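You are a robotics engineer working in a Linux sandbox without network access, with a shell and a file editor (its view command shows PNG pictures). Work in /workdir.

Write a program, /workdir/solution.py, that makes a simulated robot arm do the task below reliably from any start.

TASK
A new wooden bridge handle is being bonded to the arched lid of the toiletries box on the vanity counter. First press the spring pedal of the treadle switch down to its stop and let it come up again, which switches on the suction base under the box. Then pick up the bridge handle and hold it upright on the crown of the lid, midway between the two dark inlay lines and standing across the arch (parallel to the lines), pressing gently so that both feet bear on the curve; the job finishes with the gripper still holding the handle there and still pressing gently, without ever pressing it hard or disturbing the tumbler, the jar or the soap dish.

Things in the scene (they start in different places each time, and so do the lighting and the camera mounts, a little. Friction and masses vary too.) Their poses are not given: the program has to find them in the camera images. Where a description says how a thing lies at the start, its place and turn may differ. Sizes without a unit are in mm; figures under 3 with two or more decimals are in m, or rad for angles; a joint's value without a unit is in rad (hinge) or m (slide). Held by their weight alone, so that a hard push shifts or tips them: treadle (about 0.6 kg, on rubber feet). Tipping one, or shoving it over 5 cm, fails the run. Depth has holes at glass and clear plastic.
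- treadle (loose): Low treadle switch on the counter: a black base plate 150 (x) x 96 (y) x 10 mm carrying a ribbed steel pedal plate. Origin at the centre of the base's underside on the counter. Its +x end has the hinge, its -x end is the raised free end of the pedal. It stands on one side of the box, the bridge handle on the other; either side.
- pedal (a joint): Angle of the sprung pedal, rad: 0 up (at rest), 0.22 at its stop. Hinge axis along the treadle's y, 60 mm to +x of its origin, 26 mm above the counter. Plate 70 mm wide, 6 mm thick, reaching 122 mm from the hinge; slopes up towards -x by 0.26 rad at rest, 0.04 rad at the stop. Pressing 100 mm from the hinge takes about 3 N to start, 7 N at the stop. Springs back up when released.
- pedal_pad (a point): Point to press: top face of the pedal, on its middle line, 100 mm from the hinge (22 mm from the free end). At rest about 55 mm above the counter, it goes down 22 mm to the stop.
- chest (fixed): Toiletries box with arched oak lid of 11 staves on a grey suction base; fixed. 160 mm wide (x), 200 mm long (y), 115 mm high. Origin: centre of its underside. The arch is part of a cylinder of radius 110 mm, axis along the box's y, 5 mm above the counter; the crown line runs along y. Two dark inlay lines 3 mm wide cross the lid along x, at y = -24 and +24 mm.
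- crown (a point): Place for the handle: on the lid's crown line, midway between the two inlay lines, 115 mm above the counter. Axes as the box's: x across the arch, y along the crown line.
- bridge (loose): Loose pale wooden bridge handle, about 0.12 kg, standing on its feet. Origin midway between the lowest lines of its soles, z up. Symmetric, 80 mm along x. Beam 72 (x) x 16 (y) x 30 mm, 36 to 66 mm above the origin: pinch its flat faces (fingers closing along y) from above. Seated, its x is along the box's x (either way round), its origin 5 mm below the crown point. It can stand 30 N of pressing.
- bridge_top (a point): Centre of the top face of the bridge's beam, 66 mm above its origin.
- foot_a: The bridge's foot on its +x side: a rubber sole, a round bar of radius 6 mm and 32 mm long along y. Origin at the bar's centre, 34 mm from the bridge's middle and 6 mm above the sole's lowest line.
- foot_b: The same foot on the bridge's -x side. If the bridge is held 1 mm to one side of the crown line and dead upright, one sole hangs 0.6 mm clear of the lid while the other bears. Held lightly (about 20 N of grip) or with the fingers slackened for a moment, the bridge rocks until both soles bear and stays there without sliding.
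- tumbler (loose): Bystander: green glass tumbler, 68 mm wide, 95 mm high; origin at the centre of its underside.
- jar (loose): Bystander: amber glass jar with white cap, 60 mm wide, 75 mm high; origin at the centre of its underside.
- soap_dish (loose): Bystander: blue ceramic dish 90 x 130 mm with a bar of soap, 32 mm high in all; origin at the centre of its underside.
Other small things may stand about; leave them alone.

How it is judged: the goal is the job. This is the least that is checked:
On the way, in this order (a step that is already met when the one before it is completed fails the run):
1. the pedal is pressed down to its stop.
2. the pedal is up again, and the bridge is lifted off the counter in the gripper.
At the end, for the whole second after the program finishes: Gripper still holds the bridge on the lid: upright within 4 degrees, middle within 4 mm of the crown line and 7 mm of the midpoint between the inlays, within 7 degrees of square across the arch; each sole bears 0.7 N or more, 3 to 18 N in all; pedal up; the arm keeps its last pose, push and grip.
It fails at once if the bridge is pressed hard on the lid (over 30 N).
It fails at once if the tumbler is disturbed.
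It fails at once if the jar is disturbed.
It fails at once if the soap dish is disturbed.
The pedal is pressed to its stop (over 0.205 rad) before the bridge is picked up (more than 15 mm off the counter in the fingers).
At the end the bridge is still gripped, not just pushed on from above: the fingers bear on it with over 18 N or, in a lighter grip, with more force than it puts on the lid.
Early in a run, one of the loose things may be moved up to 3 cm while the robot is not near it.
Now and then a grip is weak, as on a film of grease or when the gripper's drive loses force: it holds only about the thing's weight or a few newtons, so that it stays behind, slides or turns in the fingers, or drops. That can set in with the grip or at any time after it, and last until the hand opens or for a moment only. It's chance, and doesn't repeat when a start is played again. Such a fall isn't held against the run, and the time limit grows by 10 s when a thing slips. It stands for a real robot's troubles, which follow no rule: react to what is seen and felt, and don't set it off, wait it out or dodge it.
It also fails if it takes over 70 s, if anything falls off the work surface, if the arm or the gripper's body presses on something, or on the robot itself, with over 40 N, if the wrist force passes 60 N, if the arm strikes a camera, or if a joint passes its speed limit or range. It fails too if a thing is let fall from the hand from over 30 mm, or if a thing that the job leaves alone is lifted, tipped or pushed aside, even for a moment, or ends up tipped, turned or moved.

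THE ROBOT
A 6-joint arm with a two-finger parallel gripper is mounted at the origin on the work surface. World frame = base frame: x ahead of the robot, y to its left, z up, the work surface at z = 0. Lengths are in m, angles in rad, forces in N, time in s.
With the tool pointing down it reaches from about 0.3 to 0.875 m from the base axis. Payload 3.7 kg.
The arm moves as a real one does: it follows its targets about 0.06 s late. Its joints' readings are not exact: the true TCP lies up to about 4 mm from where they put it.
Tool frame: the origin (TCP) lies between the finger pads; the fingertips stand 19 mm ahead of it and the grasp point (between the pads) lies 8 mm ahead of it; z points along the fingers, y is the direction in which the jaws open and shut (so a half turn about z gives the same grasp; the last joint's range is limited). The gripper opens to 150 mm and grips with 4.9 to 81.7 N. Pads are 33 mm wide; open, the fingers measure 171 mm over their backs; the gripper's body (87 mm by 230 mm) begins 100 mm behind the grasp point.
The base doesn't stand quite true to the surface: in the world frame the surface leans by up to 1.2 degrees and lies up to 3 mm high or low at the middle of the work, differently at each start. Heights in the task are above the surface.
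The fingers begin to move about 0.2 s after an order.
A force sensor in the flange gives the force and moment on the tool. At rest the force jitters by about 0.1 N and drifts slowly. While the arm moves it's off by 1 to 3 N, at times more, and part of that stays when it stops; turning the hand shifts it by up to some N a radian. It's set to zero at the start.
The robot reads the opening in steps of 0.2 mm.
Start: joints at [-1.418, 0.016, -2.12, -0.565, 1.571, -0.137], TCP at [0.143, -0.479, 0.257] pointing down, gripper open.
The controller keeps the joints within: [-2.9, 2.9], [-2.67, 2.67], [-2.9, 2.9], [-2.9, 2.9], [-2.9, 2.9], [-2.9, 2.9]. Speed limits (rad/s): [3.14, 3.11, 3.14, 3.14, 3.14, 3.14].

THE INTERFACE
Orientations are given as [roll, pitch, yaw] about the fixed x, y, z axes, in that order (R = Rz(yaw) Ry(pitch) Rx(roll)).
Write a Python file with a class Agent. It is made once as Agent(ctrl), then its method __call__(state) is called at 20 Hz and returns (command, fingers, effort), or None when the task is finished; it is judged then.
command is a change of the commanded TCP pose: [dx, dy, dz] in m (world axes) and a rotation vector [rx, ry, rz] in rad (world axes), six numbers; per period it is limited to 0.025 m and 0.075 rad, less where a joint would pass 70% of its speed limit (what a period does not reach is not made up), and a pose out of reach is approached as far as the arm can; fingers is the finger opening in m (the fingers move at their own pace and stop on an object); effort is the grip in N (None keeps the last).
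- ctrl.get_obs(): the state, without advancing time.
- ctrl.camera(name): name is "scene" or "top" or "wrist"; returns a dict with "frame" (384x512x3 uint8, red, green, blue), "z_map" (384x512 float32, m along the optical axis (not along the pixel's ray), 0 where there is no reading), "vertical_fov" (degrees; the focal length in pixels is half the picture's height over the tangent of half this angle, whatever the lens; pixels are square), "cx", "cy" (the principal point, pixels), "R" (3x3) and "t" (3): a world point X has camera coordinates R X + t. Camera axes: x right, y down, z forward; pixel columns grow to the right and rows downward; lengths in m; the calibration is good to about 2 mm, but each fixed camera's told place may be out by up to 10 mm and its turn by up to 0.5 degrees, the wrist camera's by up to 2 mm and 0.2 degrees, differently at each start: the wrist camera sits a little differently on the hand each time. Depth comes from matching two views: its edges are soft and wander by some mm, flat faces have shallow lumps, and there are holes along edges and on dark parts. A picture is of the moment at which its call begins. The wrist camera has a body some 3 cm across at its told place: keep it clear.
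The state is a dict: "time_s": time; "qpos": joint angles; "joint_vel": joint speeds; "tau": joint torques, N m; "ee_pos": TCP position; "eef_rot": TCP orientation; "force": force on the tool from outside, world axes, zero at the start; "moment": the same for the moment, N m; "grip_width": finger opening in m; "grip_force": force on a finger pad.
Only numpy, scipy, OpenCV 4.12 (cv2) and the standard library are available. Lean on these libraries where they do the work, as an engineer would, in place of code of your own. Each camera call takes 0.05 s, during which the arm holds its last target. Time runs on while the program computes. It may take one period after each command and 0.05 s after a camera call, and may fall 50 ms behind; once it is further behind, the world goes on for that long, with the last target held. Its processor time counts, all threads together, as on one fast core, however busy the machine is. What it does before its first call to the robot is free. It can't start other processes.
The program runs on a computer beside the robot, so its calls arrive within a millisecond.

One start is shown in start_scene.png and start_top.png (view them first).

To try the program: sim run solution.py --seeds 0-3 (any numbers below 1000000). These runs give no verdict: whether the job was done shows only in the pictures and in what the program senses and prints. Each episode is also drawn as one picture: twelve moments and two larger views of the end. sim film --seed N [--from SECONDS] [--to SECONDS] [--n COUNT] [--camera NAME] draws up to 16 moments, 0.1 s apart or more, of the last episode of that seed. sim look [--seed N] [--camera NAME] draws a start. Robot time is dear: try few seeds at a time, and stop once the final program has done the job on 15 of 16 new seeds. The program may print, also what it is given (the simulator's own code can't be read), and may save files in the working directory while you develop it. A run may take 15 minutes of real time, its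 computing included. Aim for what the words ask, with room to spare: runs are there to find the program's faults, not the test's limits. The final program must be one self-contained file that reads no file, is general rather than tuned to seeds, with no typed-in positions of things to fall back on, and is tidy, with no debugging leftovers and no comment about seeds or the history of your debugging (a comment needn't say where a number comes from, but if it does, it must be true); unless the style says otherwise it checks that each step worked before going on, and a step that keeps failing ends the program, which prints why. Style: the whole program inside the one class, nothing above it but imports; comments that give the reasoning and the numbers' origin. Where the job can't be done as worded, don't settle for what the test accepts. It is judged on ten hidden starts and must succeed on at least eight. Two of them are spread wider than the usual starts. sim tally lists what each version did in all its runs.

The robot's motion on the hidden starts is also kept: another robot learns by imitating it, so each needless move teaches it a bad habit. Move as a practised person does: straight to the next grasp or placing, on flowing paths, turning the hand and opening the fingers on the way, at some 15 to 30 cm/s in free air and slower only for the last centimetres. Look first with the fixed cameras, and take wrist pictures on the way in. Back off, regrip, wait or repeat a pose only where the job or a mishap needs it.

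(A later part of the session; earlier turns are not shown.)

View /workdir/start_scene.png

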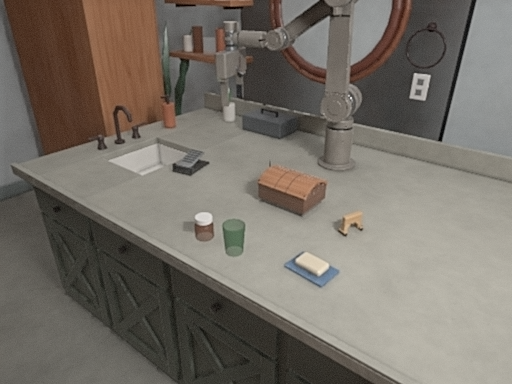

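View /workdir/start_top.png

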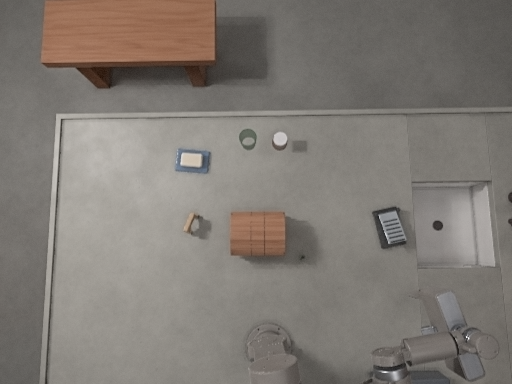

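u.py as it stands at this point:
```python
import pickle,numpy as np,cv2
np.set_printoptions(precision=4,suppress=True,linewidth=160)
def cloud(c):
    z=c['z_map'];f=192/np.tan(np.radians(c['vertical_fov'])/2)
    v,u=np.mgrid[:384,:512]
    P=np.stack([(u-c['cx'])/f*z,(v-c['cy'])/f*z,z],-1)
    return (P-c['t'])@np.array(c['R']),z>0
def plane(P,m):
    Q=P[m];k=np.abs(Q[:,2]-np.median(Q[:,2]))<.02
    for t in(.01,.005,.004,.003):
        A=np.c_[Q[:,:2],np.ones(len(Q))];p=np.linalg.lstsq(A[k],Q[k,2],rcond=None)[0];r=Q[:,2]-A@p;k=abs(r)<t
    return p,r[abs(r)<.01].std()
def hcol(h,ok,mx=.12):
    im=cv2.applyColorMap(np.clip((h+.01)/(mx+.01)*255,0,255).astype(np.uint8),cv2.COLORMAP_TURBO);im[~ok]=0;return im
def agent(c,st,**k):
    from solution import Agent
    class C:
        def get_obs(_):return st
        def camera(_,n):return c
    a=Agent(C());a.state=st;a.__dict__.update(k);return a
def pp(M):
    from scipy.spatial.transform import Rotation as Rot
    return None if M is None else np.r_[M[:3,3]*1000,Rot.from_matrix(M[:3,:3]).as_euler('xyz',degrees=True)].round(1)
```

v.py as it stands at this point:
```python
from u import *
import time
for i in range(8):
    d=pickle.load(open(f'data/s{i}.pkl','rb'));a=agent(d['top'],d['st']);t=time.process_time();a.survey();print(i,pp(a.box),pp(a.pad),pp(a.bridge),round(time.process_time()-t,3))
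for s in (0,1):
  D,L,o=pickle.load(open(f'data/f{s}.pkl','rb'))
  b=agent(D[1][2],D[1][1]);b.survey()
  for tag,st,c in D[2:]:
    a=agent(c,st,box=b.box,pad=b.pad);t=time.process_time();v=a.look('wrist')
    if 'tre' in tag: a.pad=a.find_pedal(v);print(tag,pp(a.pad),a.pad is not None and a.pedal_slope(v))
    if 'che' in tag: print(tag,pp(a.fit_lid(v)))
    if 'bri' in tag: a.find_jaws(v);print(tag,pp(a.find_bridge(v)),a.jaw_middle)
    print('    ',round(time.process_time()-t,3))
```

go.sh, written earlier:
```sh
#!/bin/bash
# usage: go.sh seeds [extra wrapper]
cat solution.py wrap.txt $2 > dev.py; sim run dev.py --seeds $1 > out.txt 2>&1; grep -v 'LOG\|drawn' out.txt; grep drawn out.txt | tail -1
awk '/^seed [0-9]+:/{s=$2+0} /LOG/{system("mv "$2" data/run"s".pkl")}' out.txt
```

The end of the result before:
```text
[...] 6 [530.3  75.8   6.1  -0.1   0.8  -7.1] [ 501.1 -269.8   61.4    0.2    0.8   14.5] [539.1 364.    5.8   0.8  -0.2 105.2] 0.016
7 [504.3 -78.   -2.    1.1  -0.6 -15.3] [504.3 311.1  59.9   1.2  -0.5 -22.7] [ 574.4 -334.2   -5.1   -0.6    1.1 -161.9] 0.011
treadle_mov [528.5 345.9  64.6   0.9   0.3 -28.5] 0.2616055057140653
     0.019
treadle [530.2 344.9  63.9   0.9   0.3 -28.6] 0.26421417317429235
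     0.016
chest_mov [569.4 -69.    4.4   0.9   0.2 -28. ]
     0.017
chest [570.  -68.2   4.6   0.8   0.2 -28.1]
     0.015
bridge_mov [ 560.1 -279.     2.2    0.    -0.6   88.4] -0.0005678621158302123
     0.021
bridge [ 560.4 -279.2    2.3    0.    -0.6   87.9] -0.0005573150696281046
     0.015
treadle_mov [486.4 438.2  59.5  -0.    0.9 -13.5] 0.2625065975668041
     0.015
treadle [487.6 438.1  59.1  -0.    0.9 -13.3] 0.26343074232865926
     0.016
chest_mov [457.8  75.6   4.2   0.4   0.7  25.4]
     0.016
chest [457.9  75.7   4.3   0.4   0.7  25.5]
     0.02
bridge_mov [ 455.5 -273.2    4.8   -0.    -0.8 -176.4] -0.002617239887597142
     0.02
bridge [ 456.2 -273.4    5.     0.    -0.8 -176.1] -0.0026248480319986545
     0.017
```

```bash
cd /workdir; ./go.sh 0-1; cat > log.py <<'E'
from u import *
import sys
D,L,box=pickle.load(open(f'data/run{sys.argv[1]}.pkl','rb'));t0,t1=map(float,sys.argv[2:4]);pat=sys.argv[4].split(',') if len(sys.argv)>4 else ['']
B=box[:3,:3]
for st,p,nm,cpu in L:
    if t0<=st['time_s']<=t1 and any(q in nm for q in pat): print('%.2f'%st['time_s'],' '.join('%7.2f'%v for v in (st['ee_pos']-box[:3,3])@B*1000),'|',' '.join('%5.1f'%v for v in (st['ee_pos']-p)@B*1000),'|F',' '.join('%5.1f'%v for v in st['force']@B),'|M',' '.join('%6.3f'%v for v in st['moment']@B),'|%5.1f %4.1f'%(st['grip_width']*1000,st['grip_force']),nm[-22:],'%d'%(cpu*1000) if cpu>.005 else '')
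E
python3 log.py 1 0 70 press_pedal,close,seat
```

```text
seed 0: ran (15.4 s)
  peaks (forces smoothed over 0.04 s; joint_speed as a share of its limit): {'wrist_N': 22.59, 'joint_speed': 0.3}
  printed:
    Done: the bridge is held on the crown with both soles bearing.
seed 1: ran (16.55 s)
  peaks (forces smoothed over 0.04 s; joint_speed as a share of its limit): {'wrist_N': 23.48, 'joint_speed': 0.32}
  printed:
    Done: the bridge is held on the crown with both soles bearing.
2 run
seed 1 drawn, picture: /workdir/pics/film_12_1.png
3.60  152.34  283.82  181.69 | -17.2 -17.1   4.5 |F   4.8   3.7  -1.7 |M  0.060 -0.087  0.103 |  0.4  0.0 ess_pedal/descend/move 28
3.70  164.11  295.98  180.07 | -12.6 -10.7   6.8 |F   3.6   2.9  -0.4 |M -0.038  0.008  0.098 |  0.4  0.0 ess_pedal/descend/move 
3.75  168.47  300.10  178.37 | -14.5 -10.8  10.4 |F   4.8   2.8   0.2 |M -0.060  0.076  0.102 |  0.4  0.0 ess_pedal/descend/move 
3.80  175.14  305.55  175.42 | -13.1  -8.0  13.9 |F   5.2   3.9   0.9 |M  0.064 -0.047  0.116 |  0.4  0.0 ess_pedal/descend/move 
3.85  181.99  310.31  170.65 | -10.1  -4.4  16.7 |F   5.8   5.0   0.3 |M  0.089 -0.100  0.111 |  0.4  0.0 ess_pedal/descend/move 
3.90  187.71  313.39  164.16 |  -6.8  -0.9  18.6 |F   4.5   5.5   0.6 |M  0.095 -0.140  0.107 |  0.4  0.0 ess_pedal/descend/move 
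3.95  191.70  314.69  156.25 |  -3.6   2.1  19.8 |F   4.0   5.2  -1.3 |M  0.105 -0.117  0.104 |  0.4  0.0 ess_pedal/descend/move 
4.00  194.13  314.70  147.54 |  -0.4   4.7  20.7 |F   5.3   5.4  -0.3 |M  0.071 -0.114  0.112 |  0.4  0.0 ess_pedal/descend/move 
4.05  195.21  313.53  138.55 |   1.3   5.6  21.5 |F   6.1   5.7   1.0 |M  0.078 -0.131  0.119 |  0.4  0.0 ess_pedal/descend/move 
4.10  194.71  311.14  128.96 |   1.2   4.8  21.8 |F   4.8   4.8   0.3 |M  0.031 -0.085  0.110 |  0.4  0.0 ess_pedal/descend/move 
4.15  193.47  308.61  118.92 |   0.1   3.2  20.9 |F   4.9   3.5   1.0 |M -0.026 -0.044  0.125 |  0.4  0.0 ess_pedal/descend/move 
4.20  192.53  306.64  108.95 |  -0.8   1.7  18.6 |F   4.1   3.4   0.2 |M -0.021 -0.035  0.096 |  0.4  0.0 ess_pedal/descend/move 
4.25  191.94  305.41   99.42 |  -1.4   0.6  15.1 |F   4.2   3.1  -0.6 |M -0.002 -0.044  0.102 |  0.4  0.0 ess_pedal/descend/move 
4.30  191.55  304.81   91.01 |  -1.9  -0.0  11.0 |F   5.4   3.9  -0.6 |M -0.006 -0.046  0.099 |  0.4  0.0 ess_pedal/descend/move 
4.35  191.37  304.64   84.31 |  -1.8  -0.4   6.8 |F   4.8   4.2  -0.2 |M  0.037 -0.035  0.108 |  0.4  0.0 work_pedal/press_pedal 
4.40  191.51  304.62   79.69 |  -1.3  -0.7   4.7 |F   4.7   4.4   0.1 |M  0.035 -0.072  0.100 |  0.4  0.0 work_pedal/press_pedal 
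4.45  191.82  304.65   77.10 |  -0.7  -0.9   4.5 |F   4.4   3.9  -0.1 |M  0.014 -0.044  0.104 |  0.4  0.0 work_pedal/press_pedal 
4.50  192.36  304.69   75.69 |   0.1  -1.1   5.6 |F   5.0   4.1   1.0 |M  0.025 -0.055  0.112 |  0.4  0.0 work_pedal/press_pedal 
4.55  192.77  304.76   74.27 |   0.8  -1.3   6.7 |F   5.5   4.1   0.9 |M  0.012 -0.066  0.109 |  0.4  0.0 work_pedal/press_pedal 
4.60  192.86  304.98   72.41 |   1.2  -1.3   7.3 |F   3.0   3.8   4.8 |M  0.080  0.534  0.125 |  0.4  1.5 work_pedal/press_pedal 
4.65  192.62  305.31   70.10 |   1.2  -1.2   7.4 |F   1.9   3.7   5.4 |M  0.163  0.747  0.125 |  0.4  1.8 work_pedal/press_pedal 
4.70  192.15  305.69   67.45 |   1.0  -1.0   7.2 |F   1.2   4.3   4.8 |M  0.271  0.877  0.133 |  0.4  2.0 work_pedal/press_pedal 
4.75  191.67  306.09   64.69 |   0.8  -0.9   6.9 |F   1.8   5.2   6.0 |M  0.298  0.922  0.134 |  0.4  2.2 work_pedal/press_pedal 
4.80  191.24  306.44   61.93 |   0.6  -0.7   5.9 |F   1.6   5.2   6.3 |M  0.324  0.931  0.158 |  0.4  2.4 work_pedal/press_pedal 
4.85  190.88  306.72   59.37 |   0.4  -0.5   4.5 |F   2.2   4.9   6.2 |M  0.314  0.788  0.119 |  0.4  2.6 work_pedal/press_pedal 
4.90  190.63  306.90   57.35 |   0.2  -0.4   3.4 |F   1.9   5.2   6.2 |M  0.330  0.672  0.117 |  0.4  2.7 work_pedal/press_pedal 
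4.95  190.49  307.03   56.00 |   0.2  -0.4   2.6 |F   1.5   4.5   6.0 |M  0.286  0.746  0.128 |  0.4  2.8 work_pedal/press_pedal 
5.00  190.44  307.08   55.17 |   0.2  -0.4   2.4 |F   1.0   4.4   6.5 |M  0.244  0.827  0.115 |  0.4  2.9 work_pedal/press_pedal 
5.05  190.41  307.12   54.64 |   0.2  -0.4   2.4 |F   0.9   4.6   6.6 |M  0.199  0.926  0.142 |  0.4  2.9 work_pedal/press_pedal 
5.10  190.37  307.17   54.19 |   0.3  -0.4   2.6 |F   1.1   4.7   6.4 |M  0.145  0.998  0.140 |  0.4  3.0 work_pedal/press_pedal 
5.15  190.32  307.20   53.72 |   0.3  -0.4   2.7 |F   1.0   4.3   7.3 |M  0.117  1.015  0.144 |  0.4  3.0 work_pedal/press_pedal 
5.20  190.29  307.24   53.19 |   0.3  -0.4   2.8 |F   1.0   4.4   7.0 |M  0.084  1.013  0.147 |  0.4  3.0 work_pedal/press_pedal 
5.25  190.24  307.27   52.62 |   0.3  -0.5   2.8 |F   1.0   4.5   6.6 |M  0.073  0.989  0.149 |  0.4  3.1 work_pedal/press_pedal 
5.30  190.21  307.31   52.08 |   0.4  -0.5   2.8 |F   0.9   3.9   7.1 |M  0.041  0.981  0.151 |  0.4  3.1 work_pedal/press_pedal 
5.35  190.17  307.35   51.49 |   0.4  -0.5   2.8 |F   0.9   3.7   7.1 |M -0.032  0.961  0.140 |  0.4  3.2 work_pedal/press_pedal 
5.40  190.18  307.38   51.02 |   0.5  -0.5   3.0 |F  -1.5   3.0  11.7 |M -0.131  1.587  0.174 |  0.4  5.4 work_pedal/press_pedal 
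9.75 -151.26 -315.75   54.81 |   0.1   0.7  -0.3 |F   5.4   6.2   1.2 |M  0.009 -0.068  0.150 | 39.9  0.0 pick/close 
9.80 -151.20 -316.18   55.24 |   0.2   0.3   0.1 |F   4.5   6.3   0.8 |M  0.025 -0.064  0.121 | 39.9  0.0 pick/close 
9.85 -151.23 -316.43   55.63 |   0.2   0.1   0.5 |F   4.6   6.5   0.3 |M  0.043 -0.047  0.131 | 39.9  0.0 pick/close 
9.90 -151.28 -316.63   55.96 |   0.1  -0.1   0.8 |F   4.6   6.5  -0.0 |M  0.035 -0.047  0.135 | 39.9  0.0 pick/close 
9.95 -151.32 -316.76   56.15 |   0.1  -0.3   1.0 |F   4.6   6.6  -0.2 |M  0.048 -0.039  0.132 | 39.9  0.0 pick/close 
10.00 -151.40 -316.85   56.22 |  -0.0  -0.4   1.1 |F   4.8   6.5  -0.3 |M  0.041 -0.046  0.134 | 36.2  0.0 pick/close 
10.05 -151.46 -316.88   56.20 |  -0.1  -0.4   1.1 |F   4.9   6.7   0.1 |M  0.033 -0.044  0.151 | 29.1  0.0 pick/close 
10.10 -151.49 -316.91   56.21 |  -0.1  -0.4   1.1 |F   4.8   6.6  -0.4 |M  0.061 -0.068  0.127 | 20.8  0.0 pick/close 
10.15 -151.54 -316.99   56.23 |  -0.2  -0.5   1.1 |F   5.3   6.7  -1.6 |M  0.088 -0.164  0.128 | 15.8 22.0 pick/close 
12.15  -14.63  -11.76  192.41 |  -8.4 -15.9   3.3 |F   5.2   8.9  -2.2 |M  0.133 -0.094  0.147 | 15.8 22.0 seat/descend/move 20
12.25   -9.52   -0.81  192.19 |  -7.4  -9.5   5.3 |F   3.8   7.7  -1.2 |M -0.026  0.048  0.161 | 15.8 22.0 seat/descend/move 
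12.30   -6.84    2.71  191.31 |  -8.2  -8.3   7.3 |F   4.4   7.2  -0.3 |M -0.011  0.017  0.143 | 15.8 22.0 seat/descend/move 
12.35   -2.88    6.99  189.43 |  -6.8  -4.4   8.5 |F   5.0   8.2  -1.3 |M  0.145 -0.068  0.141 | 15.8 22.0 seat/descend/move 
12.40    0.70    9.96  186.41 |  -4.5   0.1   8.6 |F   4.9   8.6  -0.2 |M  0.196 -0.093  0.144 | 15.8 22.0 seat/descend/move 
12.45    3.39   10.76  182.76 |  -1.7   4.1   7.7 |F   5.3   9.4  -0.7 |M  0.199 -0.122  0.157 | 15.8 22.0 seat/descend/move 
12.50    5.11    9.46  179.23 |   2.0   7.2   6.4 |F   5.0   9.9  -0.5 |M  0.159 -0.160  0.157 | 15.8 22.0 seat/descend/move 
12.55    5.42    6.45  176.09 |   4.5   7.4   4.9 |F   6.5   9.2  -0.6 |M  0.139 -0.202  0.152 | 15.8 22.0 seat/descend/move 
12.60    3.68    2.22  173.34 |   3.7   4.6   3.7 |F   5.5   8.9  -1.2 |M  0.030 -0.145  0.171 | 15.8 22.0 seat/descend/move 
12.65    1.03   -1.56  171.25 |   1.1   1.0   2.9 |F   4.7   7.8  -1.0 |M -0.048  0.002  0.180 | 15.8 22.0 seat/descend/move 
12.70   -0.70   -3.64  169.87 |  -0.6  -1.1   1.8 |F   3.9   7.8  -0.7 |M -0.036  0.025  0.172 | 15.8 22.0 seat 
12.75   -1.14   -4.16  168.94 |  -1.1  -1.6   1.2 |F   4.0   8.1  -1.3 |M  0.017 -0.030  0.164 | 15.8 22.0 seat 
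12.80   -1.08   -4.17  168.50 |  -1.0  -1.6   1.1 |F   4.7   8.6  -1.5 |M  0.070 -0.057  0.174 | 15.8 22.0 seat 
12.85   -0.77   -4.16  168.49 |  -0.7  -1.6   1.4 |F   5.1   8.6  -1.3 |M  0.055 -0.058  0.163 | 15.8 22.0 seat 
12.90   -0.43   -4.08  168.53 |  -0.4  -1.5   1.7 |F   5.4   8.5  -1.4 |M  0.052 -0.063  0.153 | 15.8 22.0 seat 
12.95   -0.16   -3.92  168.45 |  -0.1  -1.4   1.9 |F   4.9   8.6  -0.8 |M  0.055 -0.061  0.146 | 15.8 22.0 seat 
13.00   -0.06   -3.71  168.15 |  -0.0  -1.2   1.9 |F   4.7   7.8  -1.1 |M  0.048 -0.066  0.156 | 15.8 22.0 seat 
13.05   -0.08   -3.52  167.75 |  -0.0  -1.0   1.8 |F   4.5   8.4  -1.0 |M  0.049 -0.071  0.170 | 15.8 22.0 seat 
13.10   -0.13   -3.37  167.32 |  -0.1  -0.8   1.7 |F   4.8   8.4  -1.3 |M  0.045 -0.065  0.148 | 15.8 22.0 seat 
13.15   -0.15   -3.26  166.91 |  -0.1  -0.7   1.6 |F   4.5   8.3  -1.1 |M  0.056 -0.078  0.157 | 15.8 22.0 seat 
13.20   -0.18   -3.19  166.54 |  -0.1  -0.6   1.5 |F   4.3   8.1  -1.0 |M  0.060 -0.057  0.158 | 15.8 22.0 seat 
13.25   -0.16   -3.13  166.19 |  -0.1  -0.6   1.4 |F   5.1   8.4  -1.0 |M  0.060 -0.065  0.159 | 15.8 22.0 seat 
13.30   -0.17   -3.10  165.87 |  -0.1  -0.6   1.4 |F   4.9   8.6  -0.9 |M  0.037 -0.066  0.160 | 15.8 22.0 seat 
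13.35   -0.17   -3.09  165.56 |  -0.1  -0.5   1.4 |F   5.2   8.3  -1.0 |M  0.052 -0.068  0.153 | 15.8 22.0 seat 
13.40   -0.09   -3.11  165.34 |  -0.1  -0.6   1.4 |F   4.2   8.3   1.3 |M  0.124  0.027  0.162 | 15.8 22.0 seat 
13.45    0.08   -3.16  165.23 |   0.1  -0.6   1.5 |F   4.1   8.2   1.7 |M  0.138  0.031  0.169 | 15.8 22.0 seat 
13.50    0.21   -3.20  165.14 |   0.2  -0.6   1.6 |F   3.6   8.8   3.2 |M  0.214  0.149  0.167 | 15.8 22.0 seat 
13.55    0.32   -3.24  165.07 |   0.3  -0.7   1.6 |F   3.5   8.9   4.2 |M  0.243  0.212  0.175 | 15.8 22.0 seat 
13.60    0.38   -3.27  165.01 |   0.4  -0.7   1.7 |F   3.0   8.9   5.5 |M  0.271  0.292  0.172 | 15.8 22.0 seat 
13.65    0.43   -3.29  164.95 |   0.4  -0.7   1.7 |F   2.7   9.1   6.6 |M  0.296  0.382  0.173 | 15.8 22.0 seat 
13.70    0.48   -3.31  164.93 |   0.5  -0.8   1.7 |F   2.7   9.0   6.2 |M  0.277  0.296  0.172 | 15.8 22.0 seat 
13.75    0.50   -3.32  164.89 |   0.5  -0.8   1.7 |F   1.6   9.5   8.1 |M  0.393  0.620  0.177 | 15.8 22.0 seat 
13.80    0.54   -3.35  164.89 |   0.5  -0.8   1.8 |F   2.3   9.4   7.2 |M  0.339  0.454  0.158 | 15.8 22.0 seat 
13.85    0.55   -3.35  164.88 |   0.6  -0.8   1.8 |F   1.6   9.6   7.9 |M  0.413  0.618  0.176 | 15.8 22.0 seat 
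13.90    0.55   -3.35  164.87 |   0.6  -0.8   1.8 |F   1.3   9.9   8.6 |M  0.456  0.739  0.192 | 15.8 22.0 seat 
13.95    0.57   -3.36  164.89 |   0.6  -0.8   1.8 |F   1.0   9.8   8.9 |M  0.458  0.772  0.188 | 15.8 22.0 seat 
14.00    0.56   -3.34  164.87 |   0.6  -0.8   1.8 |F   1.3   9.8   8.8 |M  0.470  0.769  0.185 | 15.8 22.0 seat 
14.05    0.57   -3.35  164.87 |   0.6  -0.8   1.8 |F   1.3   9.9   8.7 |M  0.454  0.763  0.203 | 15.8 22.0 seat 
14.10    0.57   -3.36  164.88 |   0.6  -0.8   1.8 |F   0.9  10.1   8.8 |M  0.471  0.767  0.173 | 15.8 22.0 seat 
14.15    0.56   -3.34  164.87 |   0.6  -0.8   1.8 |F   1.2   9.7   8.7 |M  0.478  0.759  0.178 | 15.8 22.0 seat 
14.20    0.56   -3.35  164.88 |   0.6  -0.8   1.8 |F   1.2   9.9   8.7 |M  0.465  0.765  0.185 | 15.8 22.0 seat 
14.25    0.57   -3.35  164.89 |   0.6  -0.8   1.8 |F   1.1   9.9   8.8 |M  0.486  0.774  0.190 | 15.8 22.0 seat 
14.30    0.56   -3.35  164.88 |   0.6  -0.8   1.8 |F   1.2   9.7   8.8 |M  0.471  0.775  0.187 | 15.8 22.0 seat 
14.35    0.57   -3.37  164.89 |   0.6  -0.8   1.8 |F   1.1   9.7   8.8 |M  0.467  0.769  0.182 | 15.8 22.0 seat 
14.40    0.56   -3.37  164.87 |   0.6  -0.8   1.8 |F   1.1   9.9   8.8 |M  0.465  0.773  0.189 | 15.8 22.0 seat 
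14.45    0.56   -3.37  164.88 |   0.6  -0.8   1.8 |F   0.7   9.9   8.9 |M  0.479  0.767  0.174 | 15.8 22.0 seat 
14.50    0.55   -3.36  164.86 |   0.6  -0.8   1.7 |F   1.1  10.0   8.6 |M  0.470  0.764  0.188 | 15.8 22.0 seat 
14.55    0.55   -3.36  164.86 |   0.6  -0.8   1.7 |F   1.0   9.8   8.7 |M  0.472  0.779  0.177 | 15.8 22.0 seat 
14.60    0.57   -3.36  164.87 |   0.6  -0.8   1.8 |F   1.1   9.8   8.7 |M  0.476  0.763  0.181 | 15.8 22.0 seat 
14.65    0.56   -3.35  164.87 |   0.6  -0.8   1.8 |F   0.9   9.5   8.8 |M  0.467  0.764  0.182 | 15.8 22.0 seat 
14.70    0.56   -3.36  164.87 |   0.6  -0.8   1.8 |F   1.4   9.7   8.8 |M  0.471  0.764  0.187 | 15.8 22.0 seat 
14.75    0.58   -3.34  164.88 |   0.6  -0.8   1.8 |F   1.1   9.6   8.7 |M  0.465  0.776  0.194 | 15.8 22.0 seat 
14.80    0.57   -3.35  164.88 |   0.6  -0.8   1.8 |F   1.0  10.0   8.6 |M  0.472  0.781  0.176 | 15.8 22.0 seat 
14.85    0.58   -3.36  164.89 |   0.6  -0.8   1.8 |F   0.9   9.9   8.9 |M  0.482  0.779  0.193 | 15.8 22.0 seat 
14.90    0.56   -3.37  164.88 |   0.6  -0.8   1.8 |F   1.1  10.0   8.7 |M  0.472  0.775  0.179 | 15.8 22.0 seat 
14.95    0.57   -3.36  164.88 |   0.6  -0.8   1.8 |F   1.1   9.7   8.8 |M  0.488  0.773  0.169 | 15.8 22.0 seat 
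15.00    0.57   -3.35  164.87 |   0.6  -0.8   1.8 |F   1.1   9.7   8.6 |M  0.477  0.765  0.181 | 15.8 22.0 seat 
15.05    0.56   -3.36  164.87 |   0.6  -0.8   1.8 |F   1.0  10.1   8.7 |M  0.467  0.767  0.180 | 15.8 22.0 seat 
15.10    0.57   -3.35  164.88 |   0.6  -0.8   1.8 |F   1.0   9.5   8.8 |M  0.463  0.768  0.172 | 15.8 22.0 seat 
15.15    0.57   -3.37  164.88 |   0.6  -0.8   1.8 |F   1.0   9.7   8.5 |M  0.467  0.778  0.186 | 15.8 22.0 seat
```

```bash
cd /workdir; python3 log.py 0 0 70 press_pedal | tail -4;python3 log.py 1 5.35 7 ; python3 log.py 0 0 70 seat | head -42; cat > v.py <<'E'
from u import *
def scat(a,b,col,lim,sc):
    im=np.full((384,500,3),255,np.uint8);u=((a-lim[0])*sc+250).astype(int);v=(192-(b-lim[1])*sc).astype(int);k=(u>0)&(u<499)&(v>0)&(v<383)
    for g in np.arange(-.3,.3,.01):
        c=(230,230,230) if abs(g)>1e-6 else (0,0,255)
        cv2.line(im,(int((g-lim[0])*sc+250),0),(int((g-lim[0])*sc+250),499),c);cv2.line(im,(0,int(192-(g-lim[1])*sc)),(499,int(192-(g-lim[1])*sc)),c)
    for du in(0,1):
      for dv in(0,1): im[v[k]+dv,u[k]+du]=col[k]
    return im
rows=[]
for s in(0,1):
  D,L,box=pickle.load(open(f'data/run{s}.pkl','rb'))
  for fn,n,st,c,k in D:
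    a=agent(c,st,**{x:y for x,y in k.items()});v=a.look(n);print(fn,n,st['time_s'])
    if 'pedal' in fn and n=='wrist': print('  slope',a.pedal_slope(v))
    if fn=='seat':
      print(pp(a.fit_lid(v)),a.jaw_middle);T=a.local(v.points,v.hand);col=c['frame'][:,:,::-1]
      m=v.valid&(abs(T[...,1]-a.jaw_middle)<.005);m2=v.valid&(T[...,2]<.045)&(T[...,2]>-.02)
      rows.append(np.hstack([col,scat(T[m][:,0],-T[m][:,2],col[m],(0,-.02),4000),scat(T[m2][:,0],T[m2][:,1],col[m2],(0,0),4000)]))
cv2.imwrite('a.png',np.vstack(rows))
E
python3 v.py
```

View /workdir/a.png

```text
4.95 -219.25  347.10   52.22 |   0.6   0.0   2.5 |F  -7.6  -6.7   6.3 |M -0.791  0.787  0.078 |  0.4  3.0 work_pedal/press_pedal 
5.00 -219.30  347.12   51.68 |   0.6   0.0   2.5 |F  -7.6  -7.2   6.6 |M -0.816  0.765  0.086 |  0.4  3.1 work_pedal/press_pedal 
5.05 -219.34  347.11   51.10 |   0.7   0.0   2.6 |F  -7.6  -7.3   6.7 |M -0.797  0.760  0.074 |  0.4  3.1 work_pedal/press_pedal 
5.10 -219.39  347.13   50.56 |   0.7   0.0   2.6 |F  -8.1  -8.2   8.9 |M -1.018  0.896  0.086 |  0.4  4.5 work_pedal/press_pedal 
5.35  190.17  307.35   51.49 |   0.4  -0.5   2.8 |F   0.9   3.7   7.1 |M -0.032  0.961  0.140 |  0.4  3.2 work_pedal/press_pedal 
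5.40  190.18  307.38   51.02 |   0.5  -0.5   3.0 |F  -1.5   3.0  11.7 |M -0.131  1.587  0.174 |  0.4  5.4 work_pedal/press_pedal 
5.45  190.26  307.43   50.75 |   0.3  -0.3   0.5 |F  -6.1   1.8  17.3 |M -0.390  2.776  0.210 |  0.4  8.2 work_pedal/move 30
5.60  190.27  307.49   50.66 |  -0.1   0.2  -4.1 |F  -7.3   1.6  19.0 |M -0.496  3.126  0.211 |  0.4  9.3 work_pedal/move 
5.65  189.97  307.32   51.36 |  -1.0   0.5  -9.3 |F   6.4   3.7   4.1 |M -0.019 -0.405  0.088 |  0.4  2.9 work_pedal/move 
5.70  190.08  307.17   54.28 |  -1.5   0.8 -12.4 |F   8.0   3.9   2.8 |M  0.003 -0.950  0.063 |  0.4  2.5 work_pedal/move 
5.75  190.60  306.80   59.48 |  -1.6   1.0 -13.1 |F   8.8   4.5   2.1 |M -0.109 -0.827  0.071 |  0.4  1.9 work_pedal/move 
5.80  191.40  306.16   65.86 |  -1.4   0.8 -12.4 |F   7.8   2.5   1.4 |M -0.344 -0.690  0.099 |  0.4  1.4 work_pedal/move 
5.85  192.16  305.52   72.30 |  -1.1   0.6 -14.0 |F   6.6   2.8   0.9 |M -0.325 -0.502  0.094 |  0.4  0.9 work_pedal/move 
5.90  192.18  305.17   78.07 |  -1.3   0.4 -18.4 |F   4.7   5.1  -0.9 |M  0.046 -0.064  0.118 |  0.4  0.0 work_pedal/move 
5.95  191.65  304.73   84.50 |  -1.8   0.0 -24.4 |F   4.1   4.9  -2.4 |M  0.041 -0.057  0.109 |  0.4  0.0 work_pedal/move 
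6.00  191.17  304.41   93.25 |  -1.9  -0.5 -29.6 |F   3.3   3.5  -1.5 |M  0.019 -0.061  0.095 |  0.4  0.0 work_pedal/move 
6.05  190.92  304.35  104.84 |  -1.9  -0.7 -32.0 |F   5.1   3.0  -0.7 |M  0.020 -0.047  0.108 |  0.4  0.0 work_pedal/move 
6.10  190.96  304.50  118.87 |  -0.6   1.1 -31.3 |F   4.7   4.9  -1.0 |M  0.030 -0.046  0.115 |  0.4  0.0 pick/travel/move 20
6.20  194.17  305.18  143.03 |   4.9   5.3 -19.5 |F   6.3   6.3   1.6 |M  0.122 -0.241  0.105 |  0.4  0.0 pick/travel/move 
6.25  191.08  303.68  149.33 |   5.1   8.9 -24.5 |F   5.8   6.2  -1.5 |M  0.103 -0.070  0.106 |  0.4  0.0 pick/travel/move 
6.30  187.64  300.43  158.96 |   5.7  12.4 -24.6 |F   5.6   5.0  -2.4 |M  0.106 -0.053  0.111 |  0.4  0.0 pick/travel/move 
6.35  185.08  295.63  171.04 |   7.9  15.5 -20.5 |F   4.5   5.6  -1.3 |M  0.116 -0.069  0.102 |  0.4  0.0 pick/travel/move 
6.40  182.35  289.27  182.92 |  10.4  18.0 -14.7 |F   6.3   6.8   1.5 |M  0.111 -0.096  0.104 |  4.3  0.0 pick/travel/move 
6.45  178.42  281.42  192.52 |  12.1  19.8  -9.1 |F   6.2   4.9   0.3 |M  0.080 -0.086  0.103 | 11.5  0.0 pick/travel/move 
6.50  173.40  272.42  199.35 |  13.1  21.1  -4.1 |F   5.3   4.6   0.5 |M  0.068 -0.082  0.117 | 19.5  0.0 pick/travel/move 
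6.55  167.75  262.66  203.63 |  13.6  21.9   0.6 |F   5.8   6.8   1.9 |M  0.057 -0.072  0.124 | 28.2  0.0 pick/travel/move 
6.60  161.37  252.27  205.26 |  13.5  22.7   4.8 |F   5.2   5.6  -0.1 |M  0.054 -0.059  0.119 | 35.6  0.0 pick/travel/move 
6.65  154.98  241.47  204.78 |  13.9  23.6   8.1 |F   4.8   4.7   1.0 |M  0.050 -0.051  0.131 | 38.4  0.0 pick/travel/move 
6.70  148.56  230.27  202.34 |  14.3  24.3   8.2 |F   2.6   4.1   1.7 |M  0.062 -0.075  0.120 | 39.5  0.0 pick/travel/move 
6.75  141.55  218.57  198.30 |  14.2  24.6   6.0 |F   6.0   5.2   0.7 |M  0.035 -0.090  0.129 | 39.7  0.0 pick/travel/move 
6.80  133.86  206.58  194.06 |  13.5  24.7   3.1 |F   5.0   6.6  -2.6 |M  0.024 -0.058  0.129 | 39.9  0.0 pick/travel/move 
6.85  126.34  194.47  191.09 |  12.9  24.7   1.0 |F   5.4   6.2  -1.7 |M  0.031 -0.035  0.124 | 39.9  0.0 pick/travel/move 
6.90  119.29  182.38  189.54 |  12.9  24.7   0.2 |F   5.3   5.3  -1.3 |M  0.029 -0.045  0.131 | 39.9  0.0 pick/travel/move 
6.95  112.47  170.26  188.81 |  13.1  24.7  -0.0 |F   3.8   6.9   0.2 |M  0.033 -0.056  0.126 | 39.9  0.0 pick/travel/move 
7.00  105.66  158.20  188.43 |  13.3  24.8   0.0 |F   4.8   5.5  -0.2 |M  0.024 -0.081  0.124 | 39.9  0.0 pick/travel/move 
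11.05   17.28  -22.81  192.07 |   8.8 -16.2   3.8 |F  -3.3  -1.3  -1.3 |M -0.028  0.190  0.026 | 15.8 22.0 seat/descend/move 25
11.15   12.18  -11.02  192.01 |   8.3 -10.2   7.2 |F  -4.7  -4.8  -1.7 |M -0.238  0.113 -0.001 | 15.8 22.0 seat/descend/move 
11.20   10.27   -6.69  191.29 |  10.5  -9.8  11.0 |F  -5.3  -4.2  -1.3 |M -0.207  0.047  0.044 | 15.8 22.0 seat/descend/move 
11.25    6.44   -1.36  188.88 |   9.5  -6.5  13.3 |F  -4.9  -3.3   0.1 |M -0.082  0.145  0.038 | 15.8 22.0 seat/descend/move 
11.30    1.95    3.00  184.72 |   6.5  -2.4  13.3 |F  -5.9  -4.4   0.0 |M -0.020  0.237  0.048 | 15.8 22.0 seat/descend/move 
11.35   -1.87    5.33  179.58 |   2.8   0.9  11.3 |F  -6.7  -3.9  -0.9 |M -0.033  0.294  0.054 | 15.8 22.0 seat/descend/move 
11.40   -4.24    5.73  174.58 |  -0.9   3.3   7.8 |F  -6.1  -4.1  -1.9 |M -0.062  0.289  0.032 | 15.8 22.0 seat/descend/move 
11.45   -4.75    5.08  170.91 |  -3.4   4.5   3.6 |F -14.8  -4.1  17.3 |M -0.004  1.713  0.072 | 15.8 22.0 seat/descend/move 
11.50   -2.62    4.13  170.21 |  -2.3   4.4   2.4 |F  -8.6  -2.1   7.9 |M  0.493  0.630  0.112 | 15.8 22.0 seat/descend/move 
11.55   -0.81    2.09  169.99 |  -0.5   2.4   2.4 |F  -5.6  -3.8  -0.8 |M -0.102  0.152  0.048 | 15.8 22.0 seat 
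11.60    0.28    0.15  169.79 |   0.6   0.4   2.5 |F  -5.7  -5.1  -1.1 |M -0.226  0.159  0.049 | 15.8 22.0 seat 
11.65    0.65   -0.49  169.56 |   1.0  -0.2   2.5 |F  -6.2  -4.0   0.8 |M -0.046  0.211  0.051 | 15.8 22.0 seat 
11.70    0.74   -0.48  169.46 |   1.1  -0.2   2.5 |F  -9.1  -4.0   7.8 |M -0.074  0.954  0.015 | 15.8 22.0 seat 
11.75    0.78   -0.48  169.46 |   1.1  -0.2   2.5 |F -10.1  -4.4   8.4 |M -0.178  1.320  0.024 | 15.8 22.0 seat 
11.80    0.77   -0.47  169.43 |   1.1  -0.2   2.4 |F -10.1  -4.0   8.4 |M -0.197  1.320  0.019 | 15.8 22.0 seat 
11.85    0.78   -0.49  169.45 |   1.1  -0.2   2.5 |F -10.4  -4.4   8.2 |M -0.190  1.329  0.019 | 15.8 22.0 seat 
11.90    0.78   -0.49  169.45 |   1.1  -0.2   2.5 |F -10.2  -4.2   8.0 |M -0.193  1.329  0.026 | 15.8 22.0 seat 
11.95    0.78   -0.48  169.44 |   1.1  -0.2   2.5 |F -10.3  -4.3   7.8 |M -0.204  1.361  0.007 | 15.8 22.0 seat 
12.00    0.79   -0.48  169.45 |   1.1  -0.2   2.6 |F  -9.9  -4.2   7.5 |M -0.184  1.274  0.033 | 15.8 22.0 seat 
12.05    0.80   -0.48  169.46 |   1.1  -0.2   2.6 |F -10.1  -4.4   7.1 |M -0.200  1.247  0.027 | 15.8 22.0 seat 
12.10    0.81   -0.48  169.46 |   1.1  -0.2   2.7 |F -10.3  -4.6   7.3 |M -0.218  1.373  0.021 | 15.8 22.0 seat 
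12.15    0.84   -0.47  169.44 |   1.2  -0.2   2.6 |F -10.8  -4.5   8.5 |M -0.286  1.554  0.023 | 15.8 22.0 seat 
12.20    0.85   -0.48  169.43 |   1.2  -0.2   2.6 |F -10.9  -4.5   8.8 |M -0.292  1.584  0.032 | 15.8 22.0 seat 
12.25    0.87   -0.45  169.46 |   1.2  -0.1   2.7 |F -11.0  -4.5   8.6 |M -0.301  1.601  0.027 | 15.8 22.0 seat 
12.30    0.86   -0.47  169.44 |   1.2  -0.2   2.6 |F -11.3  -4.5   8.4 |M -0.290  1.593  0.027 | 15.8 22.0 seat 
12.35    0.86   -0.46  169.44 |   1.2  -0.2   2.7 |F -10.9  -4.6   8.5 |M -0.304  1.590  0.023 | 15.8 22.0 seat 
12.40    0.86   -0.46  169.45 |   1.2  -0.2   2.7 |F -11.2  -4.6   8.8 |M -0.305  1.598  0.038 | 15.8 22.0 seat 
12.45    0.86   -0.46  169.44 |   1.2  -0.2   2.7 |F -11.1  -4.7   8.7 |M -0.300  1.598  0.037 | 15.8 22.0 seat 
12.50    0.86   -0.47  169.44 |   1.2  -0.2   2.7 |F -10.9  -4.5   8.8 |M -0.303  1.608  0.038 | 15.8 22.0 seat 
12.55    0.85   -0.47  169.43 |   1.2  -0.2   2.6 |F -11.0  -4.6   8.7 |M -0.315  1.598  0.027 | 15.8 22.0 seat 
12.60    0.84   -0.46  169.42 |   1.2  -0.2   2.6 |F -10.7  -4.5   8.7 |M -0.294  1.602  0.011 | 15.8 22.0 seat 
12.65    0.86   -0.47  169.44 |   1.2  -0.2   2.7 |F -11.0  -4.5   8.7 |M -0.300  1.602  0.033 | 15.8 22.0 seat 
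12.70    0.86   -0.46  169.45 |   1.2  -0.2   2.7 |F -11.0  -4.4   8.5 |M -0.309  1.599  0.022 | 15.8 22.0 seat 
12.75    0.85   -0.47  169.43 |   1.2  -0.2   2.7 |F -11.2  -4.7   8.7 |M -0.295  1.590  0.029 | 15.8 22.0 seat 
12.80    0.86   -0.48  169.44 |   1.2  -0.2   2.7 |F -11.2  -4.4   8.8 |M -0.281  1.605  0.029 | 15.8 22.0 seat 
12.85    0.86   -0.47  169.44 |   1.2  -0.2   2.7 |F -11.2  -4.7   8.6 |M -0.297  1.596  0.023 | 15.8 22.0 seat 
12.90    0.86   -0.47  169.44 |   1.2  -0.2   2.7 |F -11.1  -4.3   8.8 |M -0.285  1.592  0.037 | 15.8 22.0 seat 
12.95    0.86   -0.46  169.44 |   1.2  -0.2   2.7 |F -11.3  -4.6   8.4 |M -0.290  1.600  0.026 | 15.8 22.0 seat 
13.00    0.86   -0.47  169.44 |   1.2  -0.2   2.7 |F -11.0  -4.5   8.5 |M -0.283  1.600  0.027 | 15.8 22.0 seat 
13.05    0.86   -0.47  169.43 |   1.2  -0.2   2.7 |F -11.1  -4.6   8.6 |M -0.295  1.582  0.034 | 15.8 22.0 seat 
13.10    0.85   -0.47  169.44 |   1.2  -0.2   2.7 |F -11.1  -4.5   8.3 |M -0.303  1.598  0.033 | 15.8 22.0 seat 
13.15    0.87   -0.47  169.45 |   1.2  -0.2   2.7 |F -10.9  -4.5   8.6 |M -0.292  1.597  0.025 | 15.8 22.0 seat 
survey top 0.0
work_pedal wrist 3.35
  slope 0.26379736459174635
press_pedal wrist 5.15
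  slope 0.04115721333581757
work_pedal top 5.2
work_pedal wrist 5.8
  slope 0.26412707715526434
pick wrist 8.15
seat wrist 11.05
[570.2 -68.4   4.7   0.8   0.1 -28. ] -0.0006309133189711883
seat wrist 14.05
[569.7 -68.7   4.7   0.8   0.2 -28.1] -0.0006309133189711883
survey top 0.0
work_pedal wrist 3.6
  slope 0.2605214670671177
press_pedal wrist 5.45
  slope 0.04131253535324206
work_pedal top 5.5
work_pedal wrist 6.1
  slope 0.2635505744178792
pick wrist 8.75
seat wrist 12.15
[457.8  76.    4.4   0.4   0.7  25.4] -0.0025202392262780003
seat wrist 15.2
[458.1  75.6   4.4   0.4   0.7  25.4] -0.0025202392262780003
```

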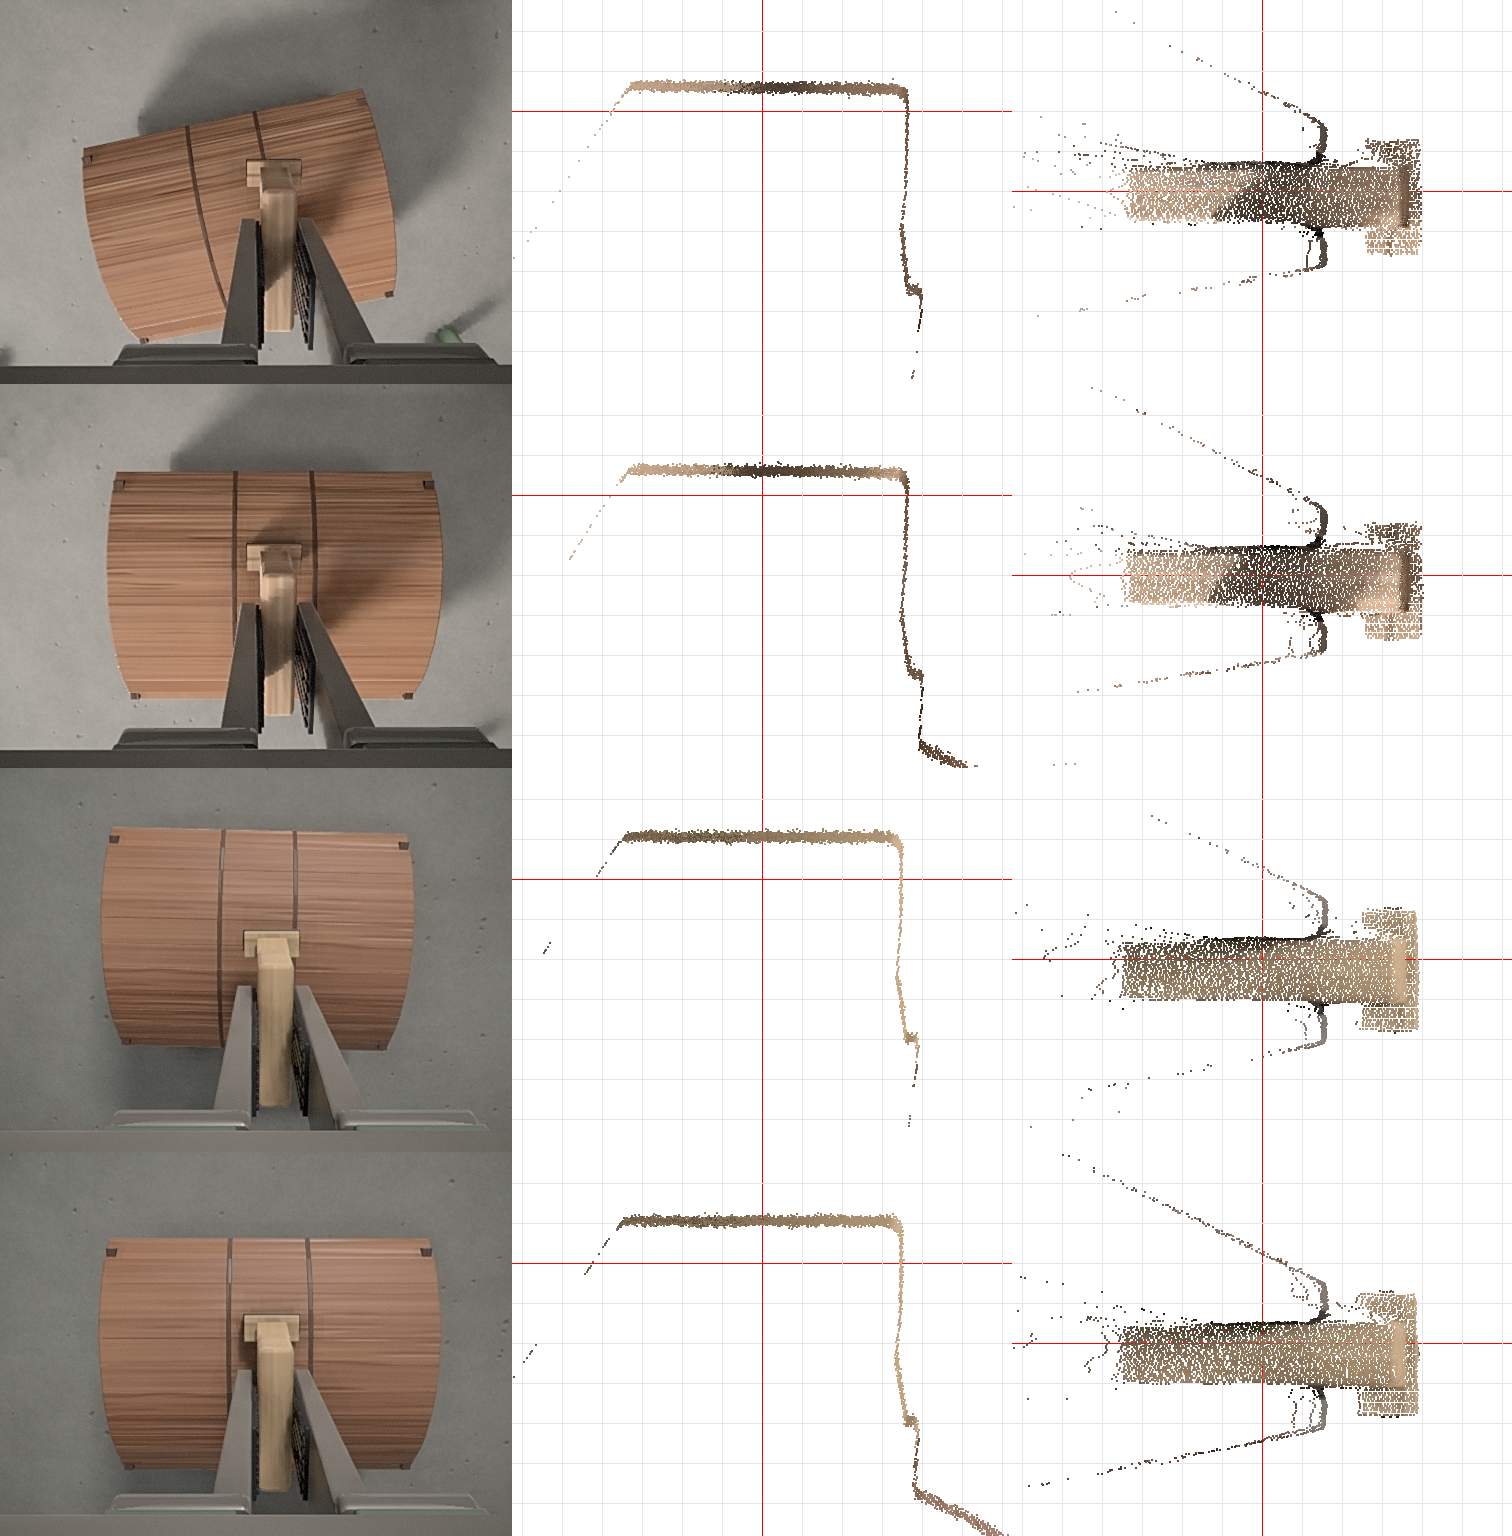

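```bash
cd /workdir; python3 log.py 0 8.9 11.05; sim tally
```

```text
8.90   90.94 -188.61   75.55 |  -0.1  -0.7  14.3 |F   3.1  -0.4  -0.6 |M -0.004 -0.103 -0.009 | 39.9  0.0 pick/descend/move 
8.95   90.46 -188.66   66.91 |  -0.6  -0.7   9.6 |F   1.5  -1.3  -1.0 |M -0.012 -0.083  0.001 | 39.9  0.0 pick/descend/move 
9.00   90.06 -188.74   60.02 |  -1.0  -0.7   4.4 |F   2.7  -0.3  -0.1 |M -0.011 -0.083  0.013 | 39.9  0.0 pick/descend/move 
9.05   89.81 -188.78   55.48 |  -1.3  -0.7   0.4 |F   2.3  -0.5  -1.1 |M  0.002 -0.066 -0.016 | 39.9  0.0 pick/descend/move 
9.10   89.91 -188.79   53.62 |  -1.2  -0.7  -1.1 |F   2.2   0.2  -0.8 |M -0.019 -0.072  0.009 | 39.9  0.0 pick/descend/move 
9.15   90.45 -188.75   53.81 |  -0.6  -0.7  -0.8 |F   2.8   0.5   0.6 |M -0.001 -0.088 -0.002 | 39.9  0.0 pick/descend/move 
9.20   90.82 -188.66   54.21 |  -0.3  -0.6  -0.4 |F   2.9   0.2   0.3 |M  0.001 -0.113  0.004 | 39.9  0.0 pick/close 
9.25   91.01 -188.59   54.56 |  -0.1  -0.5  -0.0 |F   2.5   0.4   0.5 |M  0.013 -0.086 -0.008 | 39.9  0.0 pick/close 
9.30   91.15 -188.53   54.89 |   0.1  -0.5   0.3 |F   2.7   0.3   0.2 |M -0.002 -0.084  0.000 | 39.9  0.0 pick/close 
9.35   91.21 -188.50   55.13 |   0.1  -0.4   0.6 |F   2.9   0.6   0.1 |M  0.023 -0.084  0.007 | 39.9  0.0 pick/close 
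9.40   91.27 -188.47   55.26 |   0.2  -0.4   0.7 |F   2.8   0.5   0.1 |M -0.001 -0.068  0.005 | 39.9  0.0 pick/close 
9.45   91.29 -188.45   55.33 |   0.2  -0.4   0.8 |F   2.7   0.5  -0.1 |M  0.009 -0.092 -0.000 | 36.2  0.0 pick/close 
9.50   91.27 -188.44   55.31 |   0.2  -0.4   0.7 |F   2.5   0.3  -0.2 |M  0.002 -0.092  0.002 | 29.1  0.0 pick/close 
9.55   91.29 -188.45   55.32 |   0.2  -0.4   0.8 |F   2.6   0.5   0.0 |M  0.005 -0.092 -0.002 | 20.8  0.0 pick/close 
9.60   91.29 -188.40   55.32 |   0.2  -0.4   0.7 |F   2.7   0.9  -0.6 |M  0.047 -0.108  0.005 | 15.8 21.9 pick/close 
9.65   91.28 -188.40   55.31 |   0.2  -0.4  -1.5 |F   2.8   0.0  -0.6 |M -0.019 -0.112  0.015 | 15.8 21.9 carry 
9.70   91.27 -188.40   55.49 |   0.2  -0.4  -5.8 |F   2.7   0.3  -2.1 |M -0.013 -0.088  0.008 | 15.8 21.9 carry 
9.75   90.88 -188.35   56.72 |  -0.2  -0.5 -11.4 |F   2.9  -0.2  -2.8 |M -0.001 -0.086  0.008 | 15.8 21.9 carry 
9.80   90.19 -188.25   60.02 |  -0.9  -0.5 -17.1 |F   2.5   0.6  -3.2 |M  0.009 -0.075  0.007 | 15.8 16.4 carry 
9.85   89.92 -188.12   66.30 |  -1.1  -0.6 -22.0 |F   2.5   0.5  -2.3 |M  0.017 -0.054 -0.009 | 16.1 12.7 carry 
9.90   89.93 -187.99   75.24 |  -1.1  -0.6 -26.6 |F   1.6   0.5  -3.4 |M -0.009 -0.120  0.001 | 15.8 22.0 carry 
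9.95   89.98 -187.83   86.53 |  -1.0  -0.7 -29.3 |F   2.0   0.6  -3.7 |M -0.013 -0.100  0.005 | 15.8 22.0 carry 
10.00   90.09 -187.66  100.01 |  -0.8  -0.7 -29.8 |F   1.9   1.6  -3.6 |M -0.002 -0.064  0.002 | 15.8 22.0 carry 
10.05   90.55 -187.47  114.93 |  -0.3  -0.7 -28.2 |F   1.8   1.8  -2.5 |M  0.016 -0.075  0.004 | 15.8 22.0 carry 
10.10   91.14 -187.31  130.15 |   0.3  -0.7 -24.7 |F   3.6   0.9  -1.3 |M -0.001 -0.100  0.006 | 15.8 22.0 carry 
10.15   91.65 -187.13  144.59 |   1.7  -2.7 -21.4 |F   2.2   1.8  -2.0 |M  0.007 -0.096  0.014 | 15.8 22.0 carry 
10.20   91.96 -186.81  157.55 |   3.8  -6.3 -18.5 |F   2.1   0.2  -1.9 |M -0.073 -0.119 -0.012 | 15.8 22.0 carry 
10.25   91.39 -185.19  168.89 |   5.7 -10.3 -16.0 |F   1.5  -1.1  -1.0 |M -0.090 -0.141 -0.000 | 15.8 22.0 carry 
10.30   89.74 -181.67  178.86 |   7.2 -13.8 -13.1 |F   3.5  -1.2  -0.4 |M -0.122 -0.127  0.006 | 15.8 22.0 carry 
10.35   87.32 -176.29  187.63 |   8.5 -16.6  -9.6 |F   3.3  -1.9  -1.8 |M -0.082 -0.116 -0.018 | 15.8 22.0 carry 
10.40   84.24 -169.28  194.97 |   9.5 -18.7  -5.6 |F   1.3  -0.2  -0.3 |M -0.070 -0.078 -0.016 | 15.8 22.0 carry 
10.45   81.00 -161.03  200.87 |  10.7 -20.4  -0.9 |F   0.8   0.3  -1.4 |M -0.065 -0.071 -0.000 | 15.8 22.0 carry 
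10.50   77.37 -151.81  204.88 |  11.9 -21.9   4.0 |F   1.9  -1.0   1.1 |M -0.055 -0.055 -0.011 | 15.8 22.0 carry 
10.55   73.02 -141.77  206.46 |  12.9 -23.5   8.4 |F   1.9  -0.5   1.4 |M -0.056 -0.112  0.000 | 15.8 22.0 carry 
10.60   67.72 -130.96  205.35 |  13.1 -24.8   9.9 |F   1.1  -1.2  -0.0 |M -0.068  0.008  0.003 | 15.8 22.0 carry 
10.65   62.18 -119.40  202.43 |  13.1 -25.6   8.7 |F   0.8  -1.5   0.4 |M -0.062 -0.002  0.010 | 15.8 22.0 carry 
10.70   55.97 -107.22  198.64 |  12.5 -25.8   6.1 |F   0.7  -1.2   0.4 |M -0.048  0.032  0.012 | 15.8 22.0 carry 
10.75   49.61  -94.81  195.43 |  11.8 -25.8   3.7 |F  -1.4  -3.0  -0.6 |M -0.054  0.083  0.014 | 15.8 22.0 carry 
10.80   43.64  -82.32  193.53 |  11.4 -25.7   2.3 |F  -2.9  -3.9  -1.6 |M -0.050  0.080 -0.001 | 15.8 22.0 carry 
10.85   38.06  -69.82  192.70 |  11.5 -25.6   1.9 |F  -3.0  -3.5  -2.9 |M -0.059  0.110  0.009 | 15.8 22.0 carry 
10.90   32.62  -57.32  192.43 |  11.2 -24.6   1.9 |F  -1.7  -2.5  -1.9 |M -0.074  0.114  0.014 | 15.8 22.0 carry 
10.95   27.20  -44.92  192.32 |  10.4 -22.2   2.0 |F  -2.0  -2.5  -1.6 |M -0.040  0.133  0.022 | 15.8 22.0 carry 
11.00   21.98  -33.22  192.19 |   9.0 -19.1   2.0 |F  -4.0  -2.5  -2.2 |M -0.039  0.178  0.037 | 15.8 22.0 carry 
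11.05   17.28  -22.81  192.07 |   8.8 -16.2   3.8 |F  -3.3  -1.3  -1.3 |M -0.028  0.190  0.026 | 15.8 22.0 seat/descend/move 25
version 1, grab.py: 8 runs, on seeds 0-7; peak wrist force 0 N, highest fall 0 mm, largest shift of a thing to be left alone 0 mm
version 2, fly.py: 2 runs, on seeds 0-1; peak wrist force 4 N, highest fall 0 mm, largest shift of a thing to be left alone 0 mm
version 3, dev.py: 2 runs, on seeds 0-1; peak wrist force 24 N, highest fall 0 mm, largest shift of a thing to be left alone 0 mm
The program as it stands hasn't run.
```

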